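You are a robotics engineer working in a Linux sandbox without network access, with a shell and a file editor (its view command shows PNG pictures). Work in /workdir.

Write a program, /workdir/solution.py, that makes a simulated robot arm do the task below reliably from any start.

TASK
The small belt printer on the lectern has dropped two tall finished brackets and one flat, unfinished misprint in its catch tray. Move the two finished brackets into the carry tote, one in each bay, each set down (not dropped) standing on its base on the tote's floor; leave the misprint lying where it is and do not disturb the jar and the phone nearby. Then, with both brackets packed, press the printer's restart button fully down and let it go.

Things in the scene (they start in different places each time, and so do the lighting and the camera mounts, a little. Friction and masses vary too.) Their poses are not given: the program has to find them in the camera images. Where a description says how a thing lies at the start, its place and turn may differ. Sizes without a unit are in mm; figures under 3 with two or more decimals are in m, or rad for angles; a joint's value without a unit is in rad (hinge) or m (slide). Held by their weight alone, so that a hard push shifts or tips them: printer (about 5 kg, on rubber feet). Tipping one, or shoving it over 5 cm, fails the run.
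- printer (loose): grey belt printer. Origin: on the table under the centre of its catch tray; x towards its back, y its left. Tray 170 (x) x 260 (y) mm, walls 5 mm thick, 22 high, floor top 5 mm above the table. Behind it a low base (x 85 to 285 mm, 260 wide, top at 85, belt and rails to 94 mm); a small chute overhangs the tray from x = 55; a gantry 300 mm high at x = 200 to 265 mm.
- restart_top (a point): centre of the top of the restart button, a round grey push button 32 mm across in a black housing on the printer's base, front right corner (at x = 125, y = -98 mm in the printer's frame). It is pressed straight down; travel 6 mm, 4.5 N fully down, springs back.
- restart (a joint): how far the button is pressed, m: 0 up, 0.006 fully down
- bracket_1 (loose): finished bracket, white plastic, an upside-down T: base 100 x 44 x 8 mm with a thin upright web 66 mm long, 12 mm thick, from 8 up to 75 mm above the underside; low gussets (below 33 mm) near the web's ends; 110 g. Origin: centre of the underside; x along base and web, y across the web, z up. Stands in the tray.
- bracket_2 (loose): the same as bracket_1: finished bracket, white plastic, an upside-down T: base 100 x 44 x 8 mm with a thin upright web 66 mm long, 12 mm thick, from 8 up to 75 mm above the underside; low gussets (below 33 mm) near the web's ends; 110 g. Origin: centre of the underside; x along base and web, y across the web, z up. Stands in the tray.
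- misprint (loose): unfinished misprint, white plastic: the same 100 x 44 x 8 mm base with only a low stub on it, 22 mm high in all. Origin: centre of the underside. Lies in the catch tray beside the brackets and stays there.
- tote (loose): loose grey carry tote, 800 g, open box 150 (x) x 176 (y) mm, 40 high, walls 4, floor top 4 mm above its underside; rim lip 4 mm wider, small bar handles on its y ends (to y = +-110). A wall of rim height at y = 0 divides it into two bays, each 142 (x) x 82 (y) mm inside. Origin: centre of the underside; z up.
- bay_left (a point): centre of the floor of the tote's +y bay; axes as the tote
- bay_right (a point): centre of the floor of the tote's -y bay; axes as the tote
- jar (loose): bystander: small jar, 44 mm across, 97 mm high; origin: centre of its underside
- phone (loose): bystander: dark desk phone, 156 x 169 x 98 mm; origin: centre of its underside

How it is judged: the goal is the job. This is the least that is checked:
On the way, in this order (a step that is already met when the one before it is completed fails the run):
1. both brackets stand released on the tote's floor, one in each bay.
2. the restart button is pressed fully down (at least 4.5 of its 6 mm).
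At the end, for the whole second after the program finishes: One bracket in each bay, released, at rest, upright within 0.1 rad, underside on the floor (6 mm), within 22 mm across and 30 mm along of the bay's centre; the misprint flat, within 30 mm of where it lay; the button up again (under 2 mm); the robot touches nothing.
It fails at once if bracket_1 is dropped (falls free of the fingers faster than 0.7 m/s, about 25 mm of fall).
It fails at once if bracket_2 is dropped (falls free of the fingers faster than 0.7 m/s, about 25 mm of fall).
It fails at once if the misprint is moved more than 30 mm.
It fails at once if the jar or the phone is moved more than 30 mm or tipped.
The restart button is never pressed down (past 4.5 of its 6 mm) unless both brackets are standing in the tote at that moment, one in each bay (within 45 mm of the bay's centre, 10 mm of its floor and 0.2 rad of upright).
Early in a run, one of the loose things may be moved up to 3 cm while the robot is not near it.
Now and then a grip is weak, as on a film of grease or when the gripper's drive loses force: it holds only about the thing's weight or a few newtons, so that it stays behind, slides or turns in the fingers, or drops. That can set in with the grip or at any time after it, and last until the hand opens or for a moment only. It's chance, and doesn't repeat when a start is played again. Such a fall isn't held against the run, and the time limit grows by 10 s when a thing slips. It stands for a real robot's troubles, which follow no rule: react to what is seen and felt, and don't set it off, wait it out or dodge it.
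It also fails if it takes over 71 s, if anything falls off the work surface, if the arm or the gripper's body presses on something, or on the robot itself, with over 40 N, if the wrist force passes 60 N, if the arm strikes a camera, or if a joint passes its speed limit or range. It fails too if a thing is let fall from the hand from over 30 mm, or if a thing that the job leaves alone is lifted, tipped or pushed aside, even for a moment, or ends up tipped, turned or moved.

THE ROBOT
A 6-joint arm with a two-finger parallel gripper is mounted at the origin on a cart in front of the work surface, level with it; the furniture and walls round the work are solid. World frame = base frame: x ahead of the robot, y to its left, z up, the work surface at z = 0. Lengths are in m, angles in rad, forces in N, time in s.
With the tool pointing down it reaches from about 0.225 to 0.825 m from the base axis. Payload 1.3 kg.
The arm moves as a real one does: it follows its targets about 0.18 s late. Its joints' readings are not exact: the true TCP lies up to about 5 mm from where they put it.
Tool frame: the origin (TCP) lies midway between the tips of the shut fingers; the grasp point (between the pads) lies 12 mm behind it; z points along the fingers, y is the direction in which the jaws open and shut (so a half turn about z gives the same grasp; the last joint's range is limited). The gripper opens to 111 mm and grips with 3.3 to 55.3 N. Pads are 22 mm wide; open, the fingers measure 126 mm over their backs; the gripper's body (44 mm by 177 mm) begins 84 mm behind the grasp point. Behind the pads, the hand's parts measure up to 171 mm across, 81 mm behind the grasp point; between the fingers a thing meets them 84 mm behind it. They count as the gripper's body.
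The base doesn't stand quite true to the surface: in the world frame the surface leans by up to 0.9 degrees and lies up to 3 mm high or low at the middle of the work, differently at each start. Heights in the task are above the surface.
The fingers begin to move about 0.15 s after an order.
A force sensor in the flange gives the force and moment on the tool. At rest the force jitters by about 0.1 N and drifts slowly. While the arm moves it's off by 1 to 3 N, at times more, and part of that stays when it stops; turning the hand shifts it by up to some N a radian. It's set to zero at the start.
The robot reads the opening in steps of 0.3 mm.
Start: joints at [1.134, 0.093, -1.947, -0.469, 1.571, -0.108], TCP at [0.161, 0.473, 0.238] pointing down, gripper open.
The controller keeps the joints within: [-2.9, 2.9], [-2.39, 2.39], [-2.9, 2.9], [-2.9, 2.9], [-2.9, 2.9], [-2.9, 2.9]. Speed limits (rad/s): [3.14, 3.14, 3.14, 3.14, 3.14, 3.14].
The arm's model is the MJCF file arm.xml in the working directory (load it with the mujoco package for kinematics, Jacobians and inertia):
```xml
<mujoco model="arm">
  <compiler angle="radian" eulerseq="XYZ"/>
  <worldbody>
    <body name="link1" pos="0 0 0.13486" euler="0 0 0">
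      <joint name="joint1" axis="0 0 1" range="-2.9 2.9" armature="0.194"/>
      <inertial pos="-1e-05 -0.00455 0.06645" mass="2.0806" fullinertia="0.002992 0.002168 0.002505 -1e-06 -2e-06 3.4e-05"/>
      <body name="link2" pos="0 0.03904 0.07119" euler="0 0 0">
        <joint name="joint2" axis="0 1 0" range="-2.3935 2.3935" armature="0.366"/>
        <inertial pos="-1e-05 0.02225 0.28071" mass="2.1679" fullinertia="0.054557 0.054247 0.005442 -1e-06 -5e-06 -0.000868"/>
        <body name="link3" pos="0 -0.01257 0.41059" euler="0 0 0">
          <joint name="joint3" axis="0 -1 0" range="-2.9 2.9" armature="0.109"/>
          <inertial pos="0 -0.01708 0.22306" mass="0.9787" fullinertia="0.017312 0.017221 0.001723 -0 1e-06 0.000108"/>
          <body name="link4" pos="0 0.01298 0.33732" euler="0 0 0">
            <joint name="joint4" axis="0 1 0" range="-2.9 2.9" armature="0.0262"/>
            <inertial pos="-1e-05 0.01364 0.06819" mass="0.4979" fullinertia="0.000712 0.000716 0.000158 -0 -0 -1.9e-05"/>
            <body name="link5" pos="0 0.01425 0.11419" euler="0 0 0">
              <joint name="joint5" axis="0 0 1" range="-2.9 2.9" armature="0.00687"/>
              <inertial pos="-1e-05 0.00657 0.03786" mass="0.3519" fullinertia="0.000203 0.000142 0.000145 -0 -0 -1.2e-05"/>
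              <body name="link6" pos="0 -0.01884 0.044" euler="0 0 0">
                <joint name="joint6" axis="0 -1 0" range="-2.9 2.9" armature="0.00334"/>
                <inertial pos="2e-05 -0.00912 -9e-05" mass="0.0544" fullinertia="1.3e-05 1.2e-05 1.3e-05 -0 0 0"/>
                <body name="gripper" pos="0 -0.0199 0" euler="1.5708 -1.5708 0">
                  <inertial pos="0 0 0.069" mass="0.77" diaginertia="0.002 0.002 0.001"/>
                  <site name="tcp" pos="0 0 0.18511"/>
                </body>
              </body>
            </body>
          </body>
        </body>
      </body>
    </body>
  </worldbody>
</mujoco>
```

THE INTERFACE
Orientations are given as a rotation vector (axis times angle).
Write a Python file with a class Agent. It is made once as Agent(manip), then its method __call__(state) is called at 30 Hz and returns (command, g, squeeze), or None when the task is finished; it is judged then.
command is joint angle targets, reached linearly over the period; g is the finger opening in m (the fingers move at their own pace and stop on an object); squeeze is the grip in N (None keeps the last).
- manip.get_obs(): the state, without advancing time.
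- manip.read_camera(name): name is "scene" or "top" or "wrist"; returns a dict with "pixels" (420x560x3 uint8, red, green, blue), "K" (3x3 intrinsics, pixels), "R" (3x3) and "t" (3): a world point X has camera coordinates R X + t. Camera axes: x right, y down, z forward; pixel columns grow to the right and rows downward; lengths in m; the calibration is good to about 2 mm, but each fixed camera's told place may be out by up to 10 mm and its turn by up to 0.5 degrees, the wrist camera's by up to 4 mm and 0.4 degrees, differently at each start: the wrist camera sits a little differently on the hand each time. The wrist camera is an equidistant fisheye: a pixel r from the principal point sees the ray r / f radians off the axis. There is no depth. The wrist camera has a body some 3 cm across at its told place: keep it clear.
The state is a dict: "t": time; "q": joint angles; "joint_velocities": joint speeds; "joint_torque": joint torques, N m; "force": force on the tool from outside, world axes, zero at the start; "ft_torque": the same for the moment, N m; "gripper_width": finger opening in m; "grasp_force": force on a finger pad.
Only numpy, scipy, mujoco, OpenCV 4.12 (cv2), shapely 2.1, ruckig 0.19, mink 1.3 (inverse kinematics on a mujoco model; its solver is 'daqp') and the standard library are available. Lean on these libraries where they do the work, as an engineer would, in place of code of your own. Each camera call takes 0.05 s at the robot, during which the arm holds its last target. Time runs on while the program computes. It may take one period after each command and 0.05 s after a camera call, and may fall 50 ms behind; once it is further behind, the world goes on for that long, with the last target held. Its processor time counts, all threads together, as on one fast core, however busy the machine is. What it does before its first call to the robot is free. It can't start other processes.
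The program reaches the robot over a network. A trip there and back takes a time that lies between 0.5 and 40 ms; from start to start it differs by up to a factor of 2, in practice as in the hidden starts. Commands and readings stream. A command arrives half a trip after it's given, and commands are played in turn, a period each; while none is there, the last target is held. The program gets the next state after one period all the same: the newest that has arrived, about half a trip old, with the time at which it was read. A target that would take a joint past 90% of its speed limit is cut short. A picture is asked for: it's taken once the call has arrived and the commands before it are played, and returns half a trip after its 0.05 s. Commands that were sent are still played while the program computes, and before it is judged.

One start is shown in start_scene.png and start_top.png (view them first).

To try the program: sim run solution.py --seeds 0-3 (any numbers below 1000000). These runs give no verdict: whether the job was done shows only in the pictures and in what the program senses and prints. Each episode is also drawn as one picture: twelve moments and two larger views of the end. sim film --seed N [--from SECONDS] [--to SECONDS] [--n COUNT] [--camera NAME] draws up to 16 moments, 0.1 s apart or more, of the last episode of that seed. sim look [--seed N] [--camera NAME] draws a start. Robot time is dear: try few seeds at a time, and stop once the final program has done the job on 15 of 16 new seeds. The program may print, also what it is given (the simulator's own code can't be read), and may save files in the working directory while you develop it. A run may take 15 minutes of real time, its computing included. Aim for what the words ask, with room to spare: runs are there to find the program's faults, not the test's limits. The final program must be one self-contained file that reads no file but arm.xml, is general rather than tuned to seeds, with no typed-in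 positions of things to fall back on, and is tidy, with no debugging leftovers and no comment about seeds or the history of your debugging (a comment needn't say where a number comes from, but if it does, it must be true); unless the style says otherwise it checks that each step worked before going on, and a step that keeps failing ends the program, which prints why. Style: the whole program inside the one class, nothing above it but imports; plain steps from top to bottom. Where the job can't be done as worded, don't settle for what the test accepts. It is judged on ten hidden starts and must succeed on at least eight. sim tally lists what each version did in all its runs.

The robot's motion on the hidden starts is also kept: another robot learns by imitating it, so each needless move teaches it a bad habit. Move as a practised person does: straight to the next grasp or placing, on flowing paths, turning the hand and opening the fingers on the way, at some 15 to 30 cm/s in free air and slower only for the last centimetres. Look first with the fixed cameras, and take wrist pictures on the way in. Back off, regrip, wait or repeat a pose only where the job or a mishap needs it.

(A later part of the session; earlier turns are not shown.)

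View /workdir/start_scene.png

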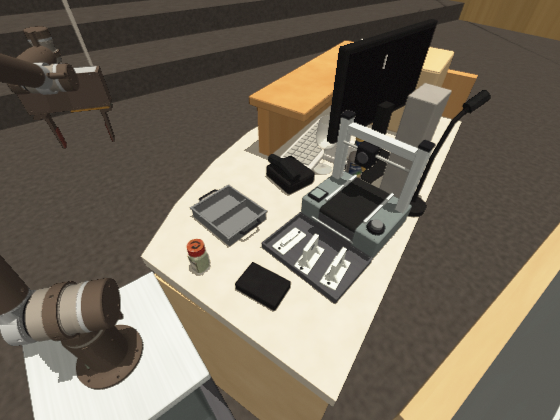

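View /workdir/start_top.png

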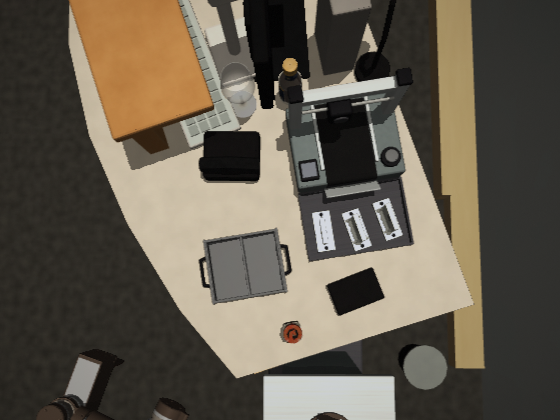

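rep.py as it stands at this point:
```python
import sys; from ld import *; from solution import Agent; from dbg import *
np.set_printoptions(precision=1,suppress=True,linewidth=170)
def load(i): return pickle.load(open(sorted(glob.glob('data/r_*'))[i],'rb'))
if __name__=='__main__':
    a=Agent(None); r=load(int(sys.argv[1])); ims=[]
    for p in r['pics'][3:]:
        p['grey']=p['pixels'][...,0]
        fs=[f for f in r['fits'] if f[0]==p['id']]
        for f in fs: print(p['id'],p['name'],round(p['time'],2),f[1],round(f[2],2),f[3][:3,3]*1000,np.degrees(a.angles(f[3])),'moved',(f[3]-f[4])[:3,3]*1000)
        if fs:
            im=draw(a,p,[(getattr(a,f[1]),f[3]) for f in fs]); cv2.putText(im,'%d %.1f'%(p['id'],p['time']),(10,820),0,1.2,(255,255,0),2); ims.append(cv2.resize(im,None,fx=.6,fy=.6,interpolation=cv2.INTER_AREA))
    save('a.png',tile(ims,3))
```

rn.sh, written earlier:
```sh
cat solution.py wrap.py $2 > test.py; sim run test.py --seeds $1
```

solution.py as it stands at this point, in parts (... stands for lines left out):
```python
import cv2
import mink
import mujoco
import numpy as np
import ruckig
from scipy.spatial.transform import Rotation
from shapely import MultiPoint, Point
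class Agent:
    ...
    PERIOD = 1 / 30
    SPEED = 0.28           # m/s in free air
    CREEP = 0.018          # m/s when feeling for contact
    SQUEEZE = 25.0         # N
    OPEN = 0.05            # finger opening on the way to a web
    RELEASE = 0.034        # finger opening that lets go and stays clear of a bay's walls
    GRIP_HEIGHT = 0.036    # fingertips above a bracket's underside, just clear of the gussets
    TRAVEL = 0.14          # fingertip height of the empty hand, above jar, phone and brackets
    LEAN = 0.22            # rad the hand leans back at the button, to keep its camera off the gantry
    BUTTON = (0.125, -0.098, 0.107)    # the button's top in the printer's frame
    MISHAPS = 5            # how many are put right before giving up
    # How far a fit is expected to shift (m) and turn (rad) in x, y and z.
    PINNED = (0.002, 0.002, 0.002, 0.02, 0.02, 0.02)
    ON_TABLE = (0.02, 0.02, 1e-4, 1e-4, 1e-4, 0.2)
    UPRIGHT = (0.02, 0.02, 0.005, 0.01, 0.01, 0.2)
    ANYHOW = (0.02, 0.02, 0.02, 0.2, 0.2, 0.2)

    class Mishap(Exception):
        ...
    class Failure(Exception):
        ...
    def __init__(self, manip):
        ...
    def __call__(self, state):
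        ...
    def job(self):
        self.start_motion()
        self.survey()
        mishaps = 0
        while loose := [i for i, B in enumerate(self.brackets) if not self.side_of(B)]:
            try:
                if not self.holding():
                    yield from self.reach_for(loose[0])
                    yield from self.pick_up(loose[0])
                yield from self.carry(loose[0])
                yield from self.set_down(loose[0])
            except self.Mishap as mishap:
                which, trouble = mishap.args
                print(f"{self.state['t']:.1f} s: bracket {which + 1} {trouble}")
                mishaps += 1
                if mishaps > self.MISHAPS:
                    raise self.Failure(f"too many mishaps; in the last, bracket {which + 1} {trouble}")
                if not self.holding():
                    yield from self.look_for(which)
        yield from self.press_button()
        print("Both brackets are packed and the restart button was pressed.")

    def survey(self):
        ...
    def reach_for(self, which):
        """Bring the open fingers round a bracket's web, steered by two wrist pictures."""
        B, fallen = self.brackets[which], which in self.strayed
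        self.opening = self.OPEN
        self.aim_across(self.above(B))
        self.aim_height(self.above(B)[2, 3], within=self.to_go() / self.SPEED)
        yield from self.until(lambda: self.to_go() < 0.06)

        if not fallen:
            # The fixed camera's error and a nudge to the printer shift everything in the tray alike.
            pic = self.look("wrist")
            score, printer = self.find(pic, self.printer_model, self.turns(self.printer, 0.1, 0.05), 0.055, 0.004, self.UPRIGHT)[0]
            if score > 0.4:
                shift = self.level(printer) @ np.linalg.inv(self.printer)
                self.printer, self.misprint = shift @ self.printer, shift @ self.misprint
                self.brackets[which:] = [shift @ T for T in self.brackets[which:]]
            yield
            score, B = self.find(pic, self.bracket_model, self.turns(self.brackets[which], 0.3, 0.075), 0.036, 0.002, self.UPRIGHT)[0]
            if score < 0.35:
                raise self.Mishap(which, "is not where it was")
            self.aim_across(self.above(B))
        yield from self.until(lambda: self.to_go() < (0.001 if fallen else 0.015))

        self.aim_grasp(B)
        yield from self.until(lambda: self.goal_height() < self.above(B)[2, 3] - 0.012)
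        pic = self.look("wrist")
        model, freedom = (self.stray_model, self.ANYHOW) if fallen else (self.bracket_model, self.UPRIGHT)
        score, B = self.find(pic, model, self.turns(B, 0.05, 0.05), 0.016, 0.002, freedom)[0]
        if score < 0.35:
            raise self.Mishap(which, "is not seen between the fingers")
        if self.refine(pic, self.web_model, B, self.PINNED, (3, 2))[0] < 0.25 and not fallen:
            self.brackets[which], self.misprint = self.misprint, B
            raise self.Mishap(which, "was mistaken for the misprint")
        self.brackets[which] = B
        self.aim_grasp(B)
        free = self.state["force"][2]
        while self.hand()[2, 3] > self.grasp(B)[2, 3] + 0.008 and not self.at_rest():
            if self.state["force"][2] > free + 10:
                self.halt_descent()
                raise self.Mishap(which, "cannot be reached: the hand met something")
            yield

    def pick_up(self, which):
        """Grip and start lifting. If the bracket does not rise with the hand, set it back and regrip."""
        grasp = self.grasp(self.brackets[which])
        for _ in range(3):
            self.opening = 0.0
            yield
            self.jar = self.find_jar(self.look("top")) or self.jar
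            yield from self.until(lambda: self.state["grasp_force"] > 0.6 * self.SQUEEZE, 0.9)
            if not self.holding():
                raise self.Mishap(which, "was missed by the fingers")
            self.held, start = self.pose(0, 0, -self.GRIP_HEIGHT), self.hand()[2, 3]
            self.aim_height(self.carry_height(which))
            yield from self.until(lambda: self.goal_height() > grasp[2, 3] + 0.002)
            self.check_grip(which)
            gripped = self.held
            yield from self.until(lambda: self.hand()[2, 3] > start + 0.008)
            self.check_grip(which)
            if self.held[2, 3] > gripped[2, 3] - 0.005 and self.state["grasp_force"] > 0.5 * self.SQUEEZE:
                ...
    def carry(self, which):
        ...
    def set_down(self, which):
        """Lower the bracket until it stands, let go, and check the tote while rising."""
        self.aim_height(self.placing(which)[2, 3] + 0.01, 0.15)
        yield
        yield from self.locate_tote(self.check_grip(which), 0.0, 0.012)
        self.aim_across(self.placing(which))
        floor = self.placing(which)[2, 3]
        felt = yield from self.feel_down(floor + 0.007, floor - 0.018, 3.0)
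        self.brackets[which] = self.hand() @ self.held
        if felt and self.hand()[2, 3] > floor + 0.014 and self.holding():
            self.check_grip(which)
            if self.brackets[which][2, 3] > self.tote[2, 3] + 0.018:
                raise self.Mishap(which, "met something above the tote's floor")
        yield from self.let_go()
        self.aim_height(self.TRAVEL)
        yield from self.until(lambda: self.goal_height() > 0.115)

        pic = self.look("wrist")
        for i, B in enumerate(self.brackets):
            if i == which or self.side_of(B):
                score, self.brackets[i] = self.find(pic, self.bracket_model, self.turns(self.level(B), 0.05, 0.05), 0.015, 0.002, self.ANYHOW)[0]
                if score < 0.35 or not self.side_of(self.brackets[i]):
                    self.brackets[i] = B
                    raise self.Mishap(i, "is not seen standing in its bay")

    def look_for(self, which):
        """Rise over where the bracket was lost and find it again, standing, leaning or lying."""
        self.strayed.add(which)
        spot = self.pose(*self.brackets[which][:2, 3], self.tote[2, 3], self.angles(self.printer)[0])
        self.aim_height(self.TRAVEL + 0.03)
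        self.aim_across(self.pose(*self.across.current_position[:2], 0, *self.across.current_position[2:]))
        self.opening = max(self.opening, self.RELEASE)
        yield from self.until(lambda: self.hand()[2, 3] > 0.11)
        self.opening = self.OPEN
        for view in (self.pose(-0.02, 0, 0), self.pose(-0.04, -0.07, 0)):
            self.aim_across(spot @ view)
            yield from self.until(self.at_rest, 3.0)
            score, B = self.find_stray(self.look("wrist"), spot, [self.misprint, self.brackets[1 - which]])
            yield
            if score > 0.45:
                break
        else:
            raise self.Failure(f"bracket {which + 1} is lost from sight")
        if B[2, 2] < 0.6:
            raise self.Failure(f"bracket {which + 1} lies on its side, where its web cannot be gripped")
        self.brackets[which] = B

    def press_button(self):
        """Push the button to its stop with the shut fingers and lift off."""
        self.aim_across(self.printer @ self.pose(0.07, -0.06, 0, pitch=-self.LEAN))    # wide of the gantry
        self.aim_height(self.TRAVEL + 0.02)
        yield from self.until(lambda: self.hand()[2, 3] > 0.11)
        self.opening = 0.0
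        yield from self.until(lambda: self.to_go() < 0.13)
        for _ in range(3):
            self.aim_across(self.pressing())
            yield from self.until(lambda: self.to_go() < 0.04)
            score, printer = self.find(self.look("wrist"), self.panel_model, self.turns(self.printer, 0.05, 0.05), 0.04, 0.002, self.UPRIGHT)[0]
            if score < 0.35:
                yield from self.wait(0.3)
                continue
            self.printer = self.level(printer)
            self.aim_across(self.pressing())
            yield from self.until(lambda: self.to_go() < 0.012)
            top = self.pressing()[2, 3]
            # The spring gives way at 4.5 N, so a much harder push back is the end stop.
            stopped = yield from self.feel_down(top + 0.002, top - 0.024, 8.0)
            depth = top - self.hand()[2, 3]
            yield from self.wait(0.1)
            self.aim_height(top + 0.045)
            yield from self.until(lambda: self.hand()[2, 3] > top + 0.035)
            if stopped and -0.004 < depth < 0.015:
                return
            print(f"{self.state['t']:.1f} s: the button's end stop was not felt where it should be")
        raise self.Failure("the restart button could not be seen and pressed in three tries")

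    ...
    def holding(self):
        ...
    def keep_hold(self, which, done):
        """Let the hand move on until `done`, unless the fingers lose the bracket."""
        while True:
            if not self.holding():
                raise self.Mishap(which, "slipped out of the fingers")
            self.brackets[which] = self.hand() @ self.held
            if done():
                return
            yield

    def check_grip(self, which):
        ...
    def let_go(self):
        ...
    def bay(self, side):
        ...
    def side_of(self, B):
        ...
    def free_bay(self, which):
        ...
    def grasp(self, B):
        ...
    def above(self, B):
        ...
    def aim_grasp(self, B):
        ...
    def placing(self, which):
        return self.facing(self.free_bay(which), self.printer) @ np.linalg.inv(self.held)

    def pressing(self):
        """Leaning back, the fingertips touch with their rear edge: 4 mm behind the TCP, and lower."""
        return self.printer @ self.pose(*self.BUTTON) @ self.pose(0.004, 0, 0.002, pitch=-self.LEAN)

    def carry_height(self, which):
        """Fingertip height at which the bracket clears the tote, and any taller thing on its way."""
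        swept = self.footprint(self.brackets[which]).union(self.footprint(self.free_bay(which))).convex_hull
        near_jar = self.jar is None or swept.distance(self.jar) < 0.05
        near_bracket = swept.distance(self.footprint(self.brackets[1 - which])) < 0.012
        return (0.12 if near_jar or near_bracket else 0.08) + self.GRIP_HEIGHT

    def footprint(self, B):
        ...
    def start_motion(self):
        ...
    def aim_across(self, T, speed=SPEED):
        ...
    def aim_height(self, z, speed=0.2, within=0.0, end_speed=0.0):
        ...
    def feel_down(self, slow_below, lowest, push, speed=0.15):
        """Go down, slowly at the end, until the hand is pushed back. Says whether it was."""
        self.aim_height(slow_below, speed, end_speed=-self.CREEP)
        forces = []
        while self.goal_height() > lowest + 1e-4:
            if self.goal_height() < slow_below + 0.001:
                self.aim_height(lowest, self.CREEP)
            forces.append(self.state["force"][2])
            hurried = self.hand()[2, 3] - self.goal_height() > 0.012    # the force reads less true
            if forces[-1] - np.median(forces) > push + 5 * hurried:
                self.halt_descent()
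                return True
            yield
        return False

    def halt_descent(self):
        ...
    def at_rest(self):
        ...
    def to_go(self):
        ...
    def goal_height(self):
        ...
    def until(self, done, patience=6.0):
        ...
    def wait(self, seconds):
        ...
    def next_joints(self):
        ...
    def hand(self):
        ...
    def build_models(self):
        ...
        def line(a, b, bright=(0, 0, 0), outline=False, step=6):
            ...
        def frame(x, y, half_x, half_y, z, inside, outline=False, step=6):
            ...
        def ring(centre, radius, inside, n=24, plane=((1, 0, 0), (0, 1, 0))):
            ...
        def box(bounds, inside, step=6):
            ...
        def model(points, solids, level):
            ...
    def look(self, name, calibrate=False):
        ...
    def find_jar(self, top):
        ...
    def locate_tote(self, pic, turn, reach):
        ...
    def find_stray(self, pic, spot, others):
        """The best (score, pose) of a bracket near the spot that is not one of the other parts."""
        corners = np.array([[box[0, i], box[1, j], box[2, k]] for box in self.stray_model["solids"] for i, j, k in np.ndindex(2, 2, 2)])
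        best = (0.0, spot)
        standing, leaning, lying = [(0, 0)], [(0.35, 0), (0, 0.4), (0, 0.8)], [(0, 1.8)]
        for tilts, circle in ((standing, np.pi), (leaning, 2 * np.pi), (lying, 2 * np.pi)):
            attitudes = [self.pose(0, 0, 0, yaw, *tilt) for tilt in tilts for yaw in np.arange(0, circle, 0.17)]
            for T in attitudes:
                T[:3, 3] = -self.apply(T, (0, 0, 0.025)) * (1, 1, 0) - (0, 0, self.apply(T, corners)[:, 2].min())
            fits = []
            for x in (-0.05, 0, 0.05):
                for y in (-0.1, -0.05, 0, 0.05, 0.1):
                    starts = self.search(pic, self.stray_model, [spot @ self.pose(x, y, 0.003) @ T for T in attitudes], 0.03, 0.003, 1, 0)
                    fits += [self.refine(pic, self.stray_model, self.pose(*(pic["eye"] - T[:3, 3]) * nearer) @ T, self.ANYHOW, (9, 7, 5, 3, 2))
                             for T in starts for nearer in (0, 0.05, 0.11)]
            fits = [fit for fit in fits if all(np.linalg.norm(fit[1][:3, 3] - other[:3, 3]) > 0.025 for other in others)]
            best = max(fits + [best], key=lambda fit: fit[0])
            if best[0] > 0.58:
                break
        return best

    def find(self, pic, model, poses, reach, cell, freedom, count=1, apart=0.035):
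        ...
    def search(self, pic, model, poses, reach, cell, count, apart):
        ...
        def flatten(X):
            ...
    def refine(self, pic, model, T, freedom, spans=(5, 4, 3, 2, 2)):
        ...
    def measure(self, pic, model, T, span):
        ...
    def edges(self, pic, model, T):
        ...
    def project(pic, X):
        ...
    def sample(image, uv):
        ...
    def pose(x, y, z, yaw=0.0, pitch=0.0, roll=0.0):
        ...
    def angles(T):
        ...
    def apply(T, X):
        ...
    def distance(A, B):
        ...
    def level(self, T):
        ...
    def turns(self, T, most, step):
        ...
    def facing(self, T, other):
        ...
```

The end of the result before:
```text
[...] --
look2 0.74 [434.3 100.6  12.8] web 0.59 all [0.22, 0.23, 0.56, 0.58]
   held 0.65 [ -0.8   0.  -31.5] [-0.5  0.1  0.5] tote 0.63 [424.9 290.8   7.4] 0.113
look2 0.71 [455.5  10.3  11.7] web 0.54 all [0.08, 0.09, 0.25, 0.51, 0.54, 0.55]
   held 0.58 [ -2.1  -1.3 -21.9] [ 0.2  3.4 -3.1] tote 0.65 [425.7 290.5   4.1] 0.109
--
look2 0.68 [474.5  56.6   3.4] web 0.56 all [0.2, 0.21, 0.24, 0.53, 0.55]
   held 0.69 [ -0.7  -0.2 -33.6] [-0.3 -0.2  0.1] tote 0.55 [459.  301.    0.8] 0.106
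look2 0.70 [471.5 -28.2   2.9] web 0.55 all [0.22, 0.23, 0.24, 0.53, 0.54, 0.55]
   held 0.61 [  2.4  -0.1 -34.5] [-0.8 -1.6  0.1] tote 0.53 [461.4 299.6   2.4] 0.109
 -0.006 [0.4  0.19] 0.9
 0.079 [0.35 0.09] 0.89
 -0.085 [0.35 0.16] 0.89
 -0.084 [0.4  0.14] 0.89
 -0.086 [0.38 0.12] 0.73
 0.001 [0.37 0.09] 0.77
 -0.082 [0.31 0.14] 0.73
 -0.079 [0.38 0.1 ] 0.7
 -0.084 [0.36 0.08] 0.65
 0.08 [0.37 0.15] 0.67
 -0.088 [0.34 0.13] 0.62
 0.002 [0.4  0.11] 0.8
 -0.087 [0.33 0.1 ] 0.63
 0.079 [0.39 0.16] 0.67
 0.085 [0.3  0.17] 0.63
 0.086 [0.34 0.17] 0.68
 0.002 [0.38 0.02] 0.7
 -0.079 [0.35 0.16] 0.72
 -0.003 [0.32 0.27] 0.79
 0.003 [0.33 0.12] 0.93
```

```bash
cd /workdir; sed -i 's/(3, 2))\[0\] < 0.25 and/(3, 2))[0] < 0.33 and/' solution.py
cat > inj.py <<'E'
Wrapped=Agent
class Agent(Wrapped):
    t0=None; p0=None
    def __call__(s,st):
        import os
        r=Wrapped.__call__(s,st)
        if r is None: return r
        if s.p0 is None and s.holding() and st['grasp_force']>10:
            s.p0=s.hand()[:2,3].copy(); s.frac=np.random.default_rng().uniform(.1,.95); s.len=np.linalg.norm(s.free_bay(0)[:2,3]-s.p0)
        if s.p0 is not None and s.t0 is None and np.linalg.norm(np.array(s.across.current_position[:2])-s.p0)>s.frac*s.len:
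            s.t0=st['t']; print('inject',round(s.t0,2),round(s.frac,2),round(s.goal_height(),3))
        if s.t0 is not None and st['t']<s.t0+.2: return r[0],.0135,r[2]
        return r
E
sh rn.sh 7-8 | grep -v drawn; sh rn.sh 9-12 inj.py
```

```text
seed 7: ran (22.22 s, 0.68 s of it while the program computed)
  peaks (forces smoothed over 0.04 s; joint_speed as a share of its limit): {'wrist_N': 16.12, 'joint_speed': 0.21}
  printed:
    Both brackets are packed and the restart button was pressed.
    r_1799216122108113131.pkl in tote: [[-0.1, 47.2, 4.3], [2.3, -41.6, 4.0]]
seed 8: ran (22.58 s, 0.34 s of it while the program computed)
  peaks (forces smoothed over 0.04 s; joint_speed as a share of its limit): {'wrist_N': 14.95, 'joint_speed': 0.33}
  printed:
    Both brackets are packed and the restart button was pressed.
    r_1799216132431115461.pkl in tote: [[1.8, 44.6, 4.9], [1.7, -42.8, 5.0]]
2 run
seed 9: ran (16.96 s, 3.93 s of it while the program computed)
  peaks (forces smoothed over 0.04 s; joint_speed as a share of its limit): {'wrist_N': 9.09, 'joint_speed': 0.27}
  printed:
    inject 6.79 0.91 0.156
    10.6 s: bracket 1 is not seen standing in its bay
    Stopped at 15.5 s: bracket 1 lies on its side, where its web cannot be gripped
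    r_1799216178443719013.pkl in tote: [[1.0, 43.8, 0.9], [-158.6, -405.9, 2.2]]
seed 10: ran (17.32 s, 7.05 s of it while the program computed)
  peaks (forces smoothed over 0.04 s; joint_speed as a share of its limit): {'wrist_N': 6.62, 'joint_speed': 0.34}
  printed:
    inject 5.73 0.3 0.116
    6.2 s: bracket 1 slipped out of the fingers
    Stopped at 15.8 s: bracket 1 is lost from sight
    r_1799216173997579075.pkl in tote: [[-18.5, -109.0, 84.7], [-87.7, -331.1, -5.7]]
seed 11: ran (15.23 s, 3.39 s of it while the program computed)
  peaks (forces smoothed over 0.04 s; joint_speed as a share of its limit): {'wrist_N': 6.66, 'joint_speed': 0.21}
  printed:
    inject 6.01 0.92 0.116
    9.5 s: bracket 1 is not seen standing in its bay
    Stopped at 13.8 s: bracket 1 lies on its side, where its web cannot be gripped
    r_1799216172337569052.pkl in tote: [[-0.1, 43.1, -11.2], [80.0, -366.3, 12.5]]
seed 12: ran (15.38 s, 3.61 s of it while the program computed)
  peaks (forces smoothed over 0.04 s; joint_speed as a share of its limit): {'wrist_N': 2.04, 'joint_speed': 0.25}
  printed:
    inject 5.96 0.76 0.116
    9.6 s: bracket 1 is not seen standing in its bay
    Stopped at 13.9 s: bracket 1 lies on its side, where its web cannot be gripped
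    r_1799216165965529058.pkl in tote: [[-0.0, 43.0, -11.6], [-37.9, -341.2, 5.9]]
seed 9 drawn, picture: /workdir/pics/film_36_9.png
seed 10 drawn, picture: /workdir/pics/film_36_10.png
seed 11 drawn, picture: /workdir/pics/film_36_11.png
seed 12 drawn, picture: /workdir/pics/film_36_12.png
4 run
```

```bash
cd /workdir; python -c "
from rep import *
ims=[]
for i in range(-4,0):
    r=load(i); P=r['pics']; z=lambda im:cv2.resize(im,(560,420),interpolation=cv2.INTER_CUBIC)
    ims+=[P[-4]['pixels'],z(P[-2]['pixels'][130:340,150:430]),z(P[-3]['pixels'][110:335,120:420])]
save('a.png',tile(ims,3))"
```

View /workdir/a.png

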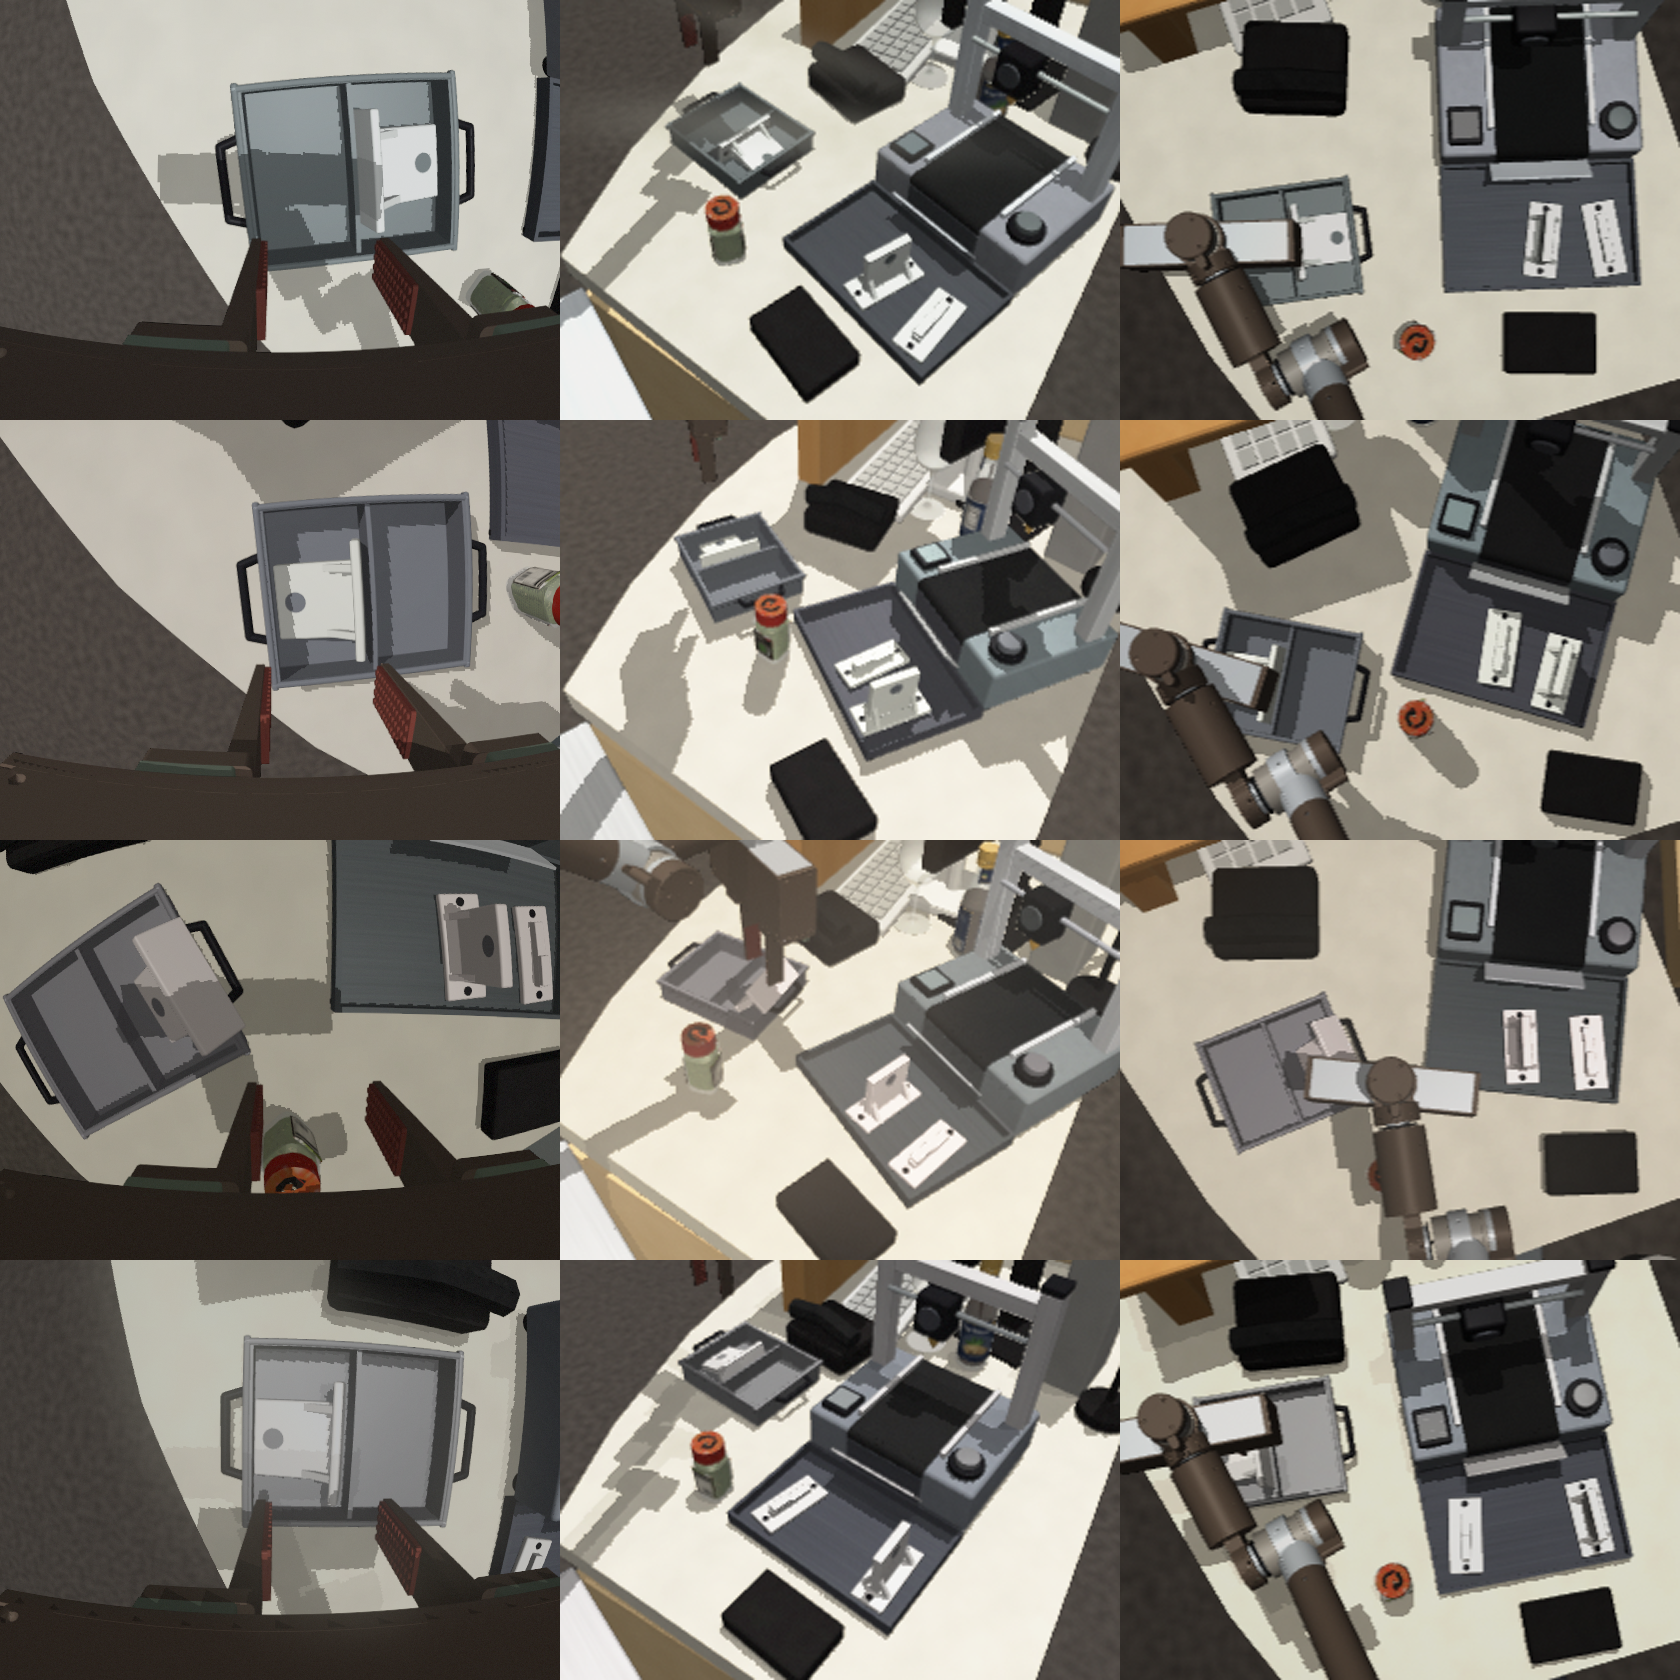

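```bash
cd /workdir; python - <<'E'
s=open('solution.py').read()
i=s.index("        mishaps = 0\n"); j=s.index("        yield from self.press_button()")
s=s[:i]+'''        rounds = 0
        while loose := [i for i, B in enumerate(self.brackets) if not self.side_of(B)]:
            which, rounds = loose[0], rounds + 1
            if rounds > self.ROUNDS:
                raise self.Failure(f"bracket {which + 1} is still not packed after the mishaps above")
            try:
                if not self.holding() and self.brackets[which][2, 2] < 0.6:
                    yield from self.stand_up(which)
                    yield from self.look_for(which)
                    continue
                if not self.holding():
                    yield from self.reach_for(which)
                    yield from self.pick_up(which)
                yield from self.carry(which)
                yield from self.set_down(which)
            except self.Mishap as mishap:
                which, trouble = mishap.args
                print(f"{self.state['t']:.1f} s: bracket {which + 1} {trouble}")
                if not self.holding():
                    yield from self.look_for(which)
'''+s[j:]
s=s.replace("    MISHAPS = 5            # how many are put right before giving up\n","    ROUNDS = 7             # goes at the two brackets before giving up\n")
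s=s.replace('''            score, B = self.find_stray(self.look("wrist"), spot, [self.misprint, self.brackets[1 - which]])
            yield
''','''            pic = self.look("wrist")
            yield from self.locate_tote(pic, 0.2, 0.055)
            score, B = self.find_stray(pic, spot, [self.misprint, self.brackets[1 - which]])
            yield
''')
s=s.replace('''        if B[2, 2] < 0.6:
            raise self.Failure(f"bracket {which + 1} lies on its side, where its web cannot be gripped")
        self.brackets[which] = B
''','''        self.brackets[which] = B

    def stand_up(self, which):
        """Take a fallen bracket by its web's ends, roll the hand over and set it on its base in its bay."""
        print(f"{self.state['t']:.1f} s: bracket {which + 1} has fallen over; standing it up")
        take, put = self.plan_roll(which)
        self.opening = 0.084
        self.aim_across(take)
        yield from self.until(self.at_rest, 4.0)
        yield from self.feel_down(take[2, 3] + 0.02, take[2, 3] - 0.003, 4.0, 0.1)
        yield from self.until(self.at_rest, 0.5)
        self.opening = 0.0
        yield from self.until(lambda: self.state["grasp_force"] > 0.6 * self.SQUEEZE, 1.2)
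        if not 0.06 < self.state["gripper_width"] < 0.072:
            self.opening = 0.084
            yield from self.until(lambda: self.state["gripper_width"] > 0.08, 1.0)
            raise self.Mishap(which, "was missed by the fingers")
        self.aim_height(self.TRAVEL + 0.025)
        yield from self.until(lambda: self.goal_height() > self.TRAVEL)
        self.aim_across(put)
        yield from self.until(lambda: self.to_go() < 0.001)
        if self.state["gripper_width"] > 0.06:
            yield from self.feel_down(put[2, 3] + 0.01, put[2, 3] - 0.02, 3.0, 0.1)
            self.brackets[which] = self.free_bay(which)
        self.opening = 0.09
        yield from self.wait(0.6)
''')
s=s.replace('''        self.brackets[which] = self.hand() @ self.held
        if felt and self.hand()[2, 3] > floor + 0.014 and self.holding():''','''        yield from self.keep_hold(which, lambda: True)
        if felt and self.hand()[2, 3] > floor + 0.014:''')
s=s.replace('''        forces = []
        while self.goal_height() > lowest + 1e-4:
''','''        forces, loaded = [], self.holding()
        while self.goal_height() > lowest + 1e-4:
            if loaded and not self.holding():
                self.halt_descent()
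                break
''')
s=s.replace("0.05, 0.05), 0.04, 0.002, self.UPRIGHT)[0]\n            if score < 0.35:\n                yield from self.wait","0.05, 0.05), 0.05, 0.002, self.UPRIGHT)[0]\n            if score < 0.35:\n                yield from self.wait")
s=s.replace("[(0, 1.8)]","[(0, 1.8), (0, 2.2)]")
s=s.replace('''    def carry_height(self''','''    def plan_roll(self, which):
        """Hand poses that take a fallen bracket and put it down nearly upright, touching nothing.

        The hand leans towards the web's top to take it and the other way to put it down. What tilt
        is left is small enough for the bracket to rock onto its base when it is let go.
        """
        B = self.brackets[which]
        tilt, pads = np.arccos(B[2, 2]), self.apply(B, (0, 0, 0.042))
        bay = self.facing(self.free_bay(which), B)
        low_side = np.sign(B[:3, 2] @ bay[:3, 1])
        low_edge = self.pose(0, low_side * 0.022, 0)
        for lean_in, lean_out in ((0.65, 0.9), (0.5, 0.95), (0.65, 0.75), (0.5, 0.8), (0.35, 0.95)):
            rest = bay @ low_edge @ self.pose(0, 0, 0, roll=-low_side * max(tilt - lean_in - lean_out, 0)) @ np.linalg.inv(low_edge)
            for way in sorted((1, -1), key=lambda way: -way * B[1, 2]):
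                take = self.pose(*pads, np.arctan2(way * B[1, 2], way * B[0, 2]), way * lean_in) @ self.pose(0, 0, -0.007)
                put = rest @ np.linalg.inv(B) @ take
                if self.has_room(take, which) and self.has_room(put, which):
                    return take, put
        raise self.Failure(f"bracket {which + 1} has fallen where the hand has no room to stand it up")

    def has_room(self, hand, which):
        """Whether the last joint can turn to this pose and the open hand is clear of the known things."""
        if abs(np.arctan2(hand[1, 3], hand[0, 3]) - self.angles(hand)[0]) > 2.5:
            return False
        fingers = np.mgrid[-10:10:3j, -48:48:2j, 8:96:12j]
        body = np.mgrid[-22:22:5j, -88:88:19j, 96:176:9j]
        camera = np.mgrid[51:81:3j, -37:37:5j, 150:180:3j]
        X = self.apply(hand, np.hstack([part.reshape(3, -1) for part in (fingers, body, camera)]).T / 1000)
        things = [(self.tote, (-79, 79, y - half, y + half, 0, 40)) for y, half in ((-88, 4), (0, 2), (88, 4))]
        things += [(self.tote, (x - 4, x + 4, -92, 92, 0, 40)) for x in (-75, 75)]
        things += [(self.printer, (85, 285, -130, 130, 0, 107)), (self.printer, (185, 265, -130, 130, 0, 300)),
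                   (self.misprint, (-50, 50, -22, 22, 0, 22)), (self.brackets[1 - which], (-33, 33, -6, 6, 0, 75))]
        if self.jar is not None:
            things.append((self.pose(self.jar.x, self.jar.y, 0), (-36, 36, -36, 36, 0, 102)))
        for frame, bounds in things:
            local, bounds = self.apply(np.linalg.inv(frame), X) * 1000, np.reshape(bounds, (3, 2))
            if np.any(np.all((local > bounds[:, 0] - 3) & (local < bounds[:, 1] + 3), axis=1)):
                return False
        return True

    def carry_height(self''')
open('solution.py','w').write(s)
E
cat > t10.py <<'E'
from rep import *; import time
a=Agent(None); ims=[]
def grey(p): p['grey']=cv2.GaussianBlur(cv2.cvtColor(p["pixels"], cv2.COLOR_RGB2GRAY).astype(np.float32), (0, 0), 0.7); return p
for i in range(-4,0):
    r=load(i); p=grey(r['pics'][-4]); t=time.time()
    spot=a.pose(*r['brackets'][0][:2,3],r['tote'][2,3],a.angles(r['printer'])[0])
    sc,B=a.find_stray(p,spot,[r['brackets'][1]]); print(round(sc,2),B[:3,3]*1000,np.degrees(a.angles(B)),(np.linalg.inv(spot)@B)[:3,3]*1000,time.time()-t)
    ims.append(draw(a,p,[(a.stray_model,B)]))
    a.tote,a.printer,a.brackets,a.misprint,a.jar=r['tote'],r['printer'],[B,r['brackets'][1]],r['printer'],None
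    try:
        for T in a.plan_roll(0): print('  ',T[:3,3]*1000,np.degrees(a.angles(T)))
    except Exception as e: print(e)
save('a.png',tile(ims,2))
E
python t10.py
```

View /workdir/a.png

```text
0.69 [459.9 261.5  27.1] [  9.3  -0.2 102.5] [  5.3 -51.1  25.7] 9.032961368560791
   [465.8 225.2  12.4] [ 99.3 -37.2   0. ]
   [454.2 296.3  47. ] [99.  51.6  0.1]
0.74 [451.5 292.8  21.1] [169.1  -1.5 103. ] [ -6.4 -51.7  28.6] 7.117534875869751
   [458.2 328.8   6.1] [79.5 37.2  0. ]
   [475.5 356.6  38.3] [ 78.1 -51.6  -0.6]
0.45 [518.5  78.4  40.8] [172.   -3.   99.3] [ 41.5 -92.6  40.8] 7.869824647903442
   [523.3 115.3  28.5] [82.5 37.2  0. ]
   [448.4 337.1  44.9] [108.3 -51.6  -0.9]
0.55 [546.2 410.3  57.4] [ 9.9 -1.5 96.4] [26.3 46.1 58.6] 6.900299310684204
   [552.8 373.4  47.1] [100.1 -37.2   0. ]
   [530.4 347.9  43. ] [98.8 51.6  0.3]
```

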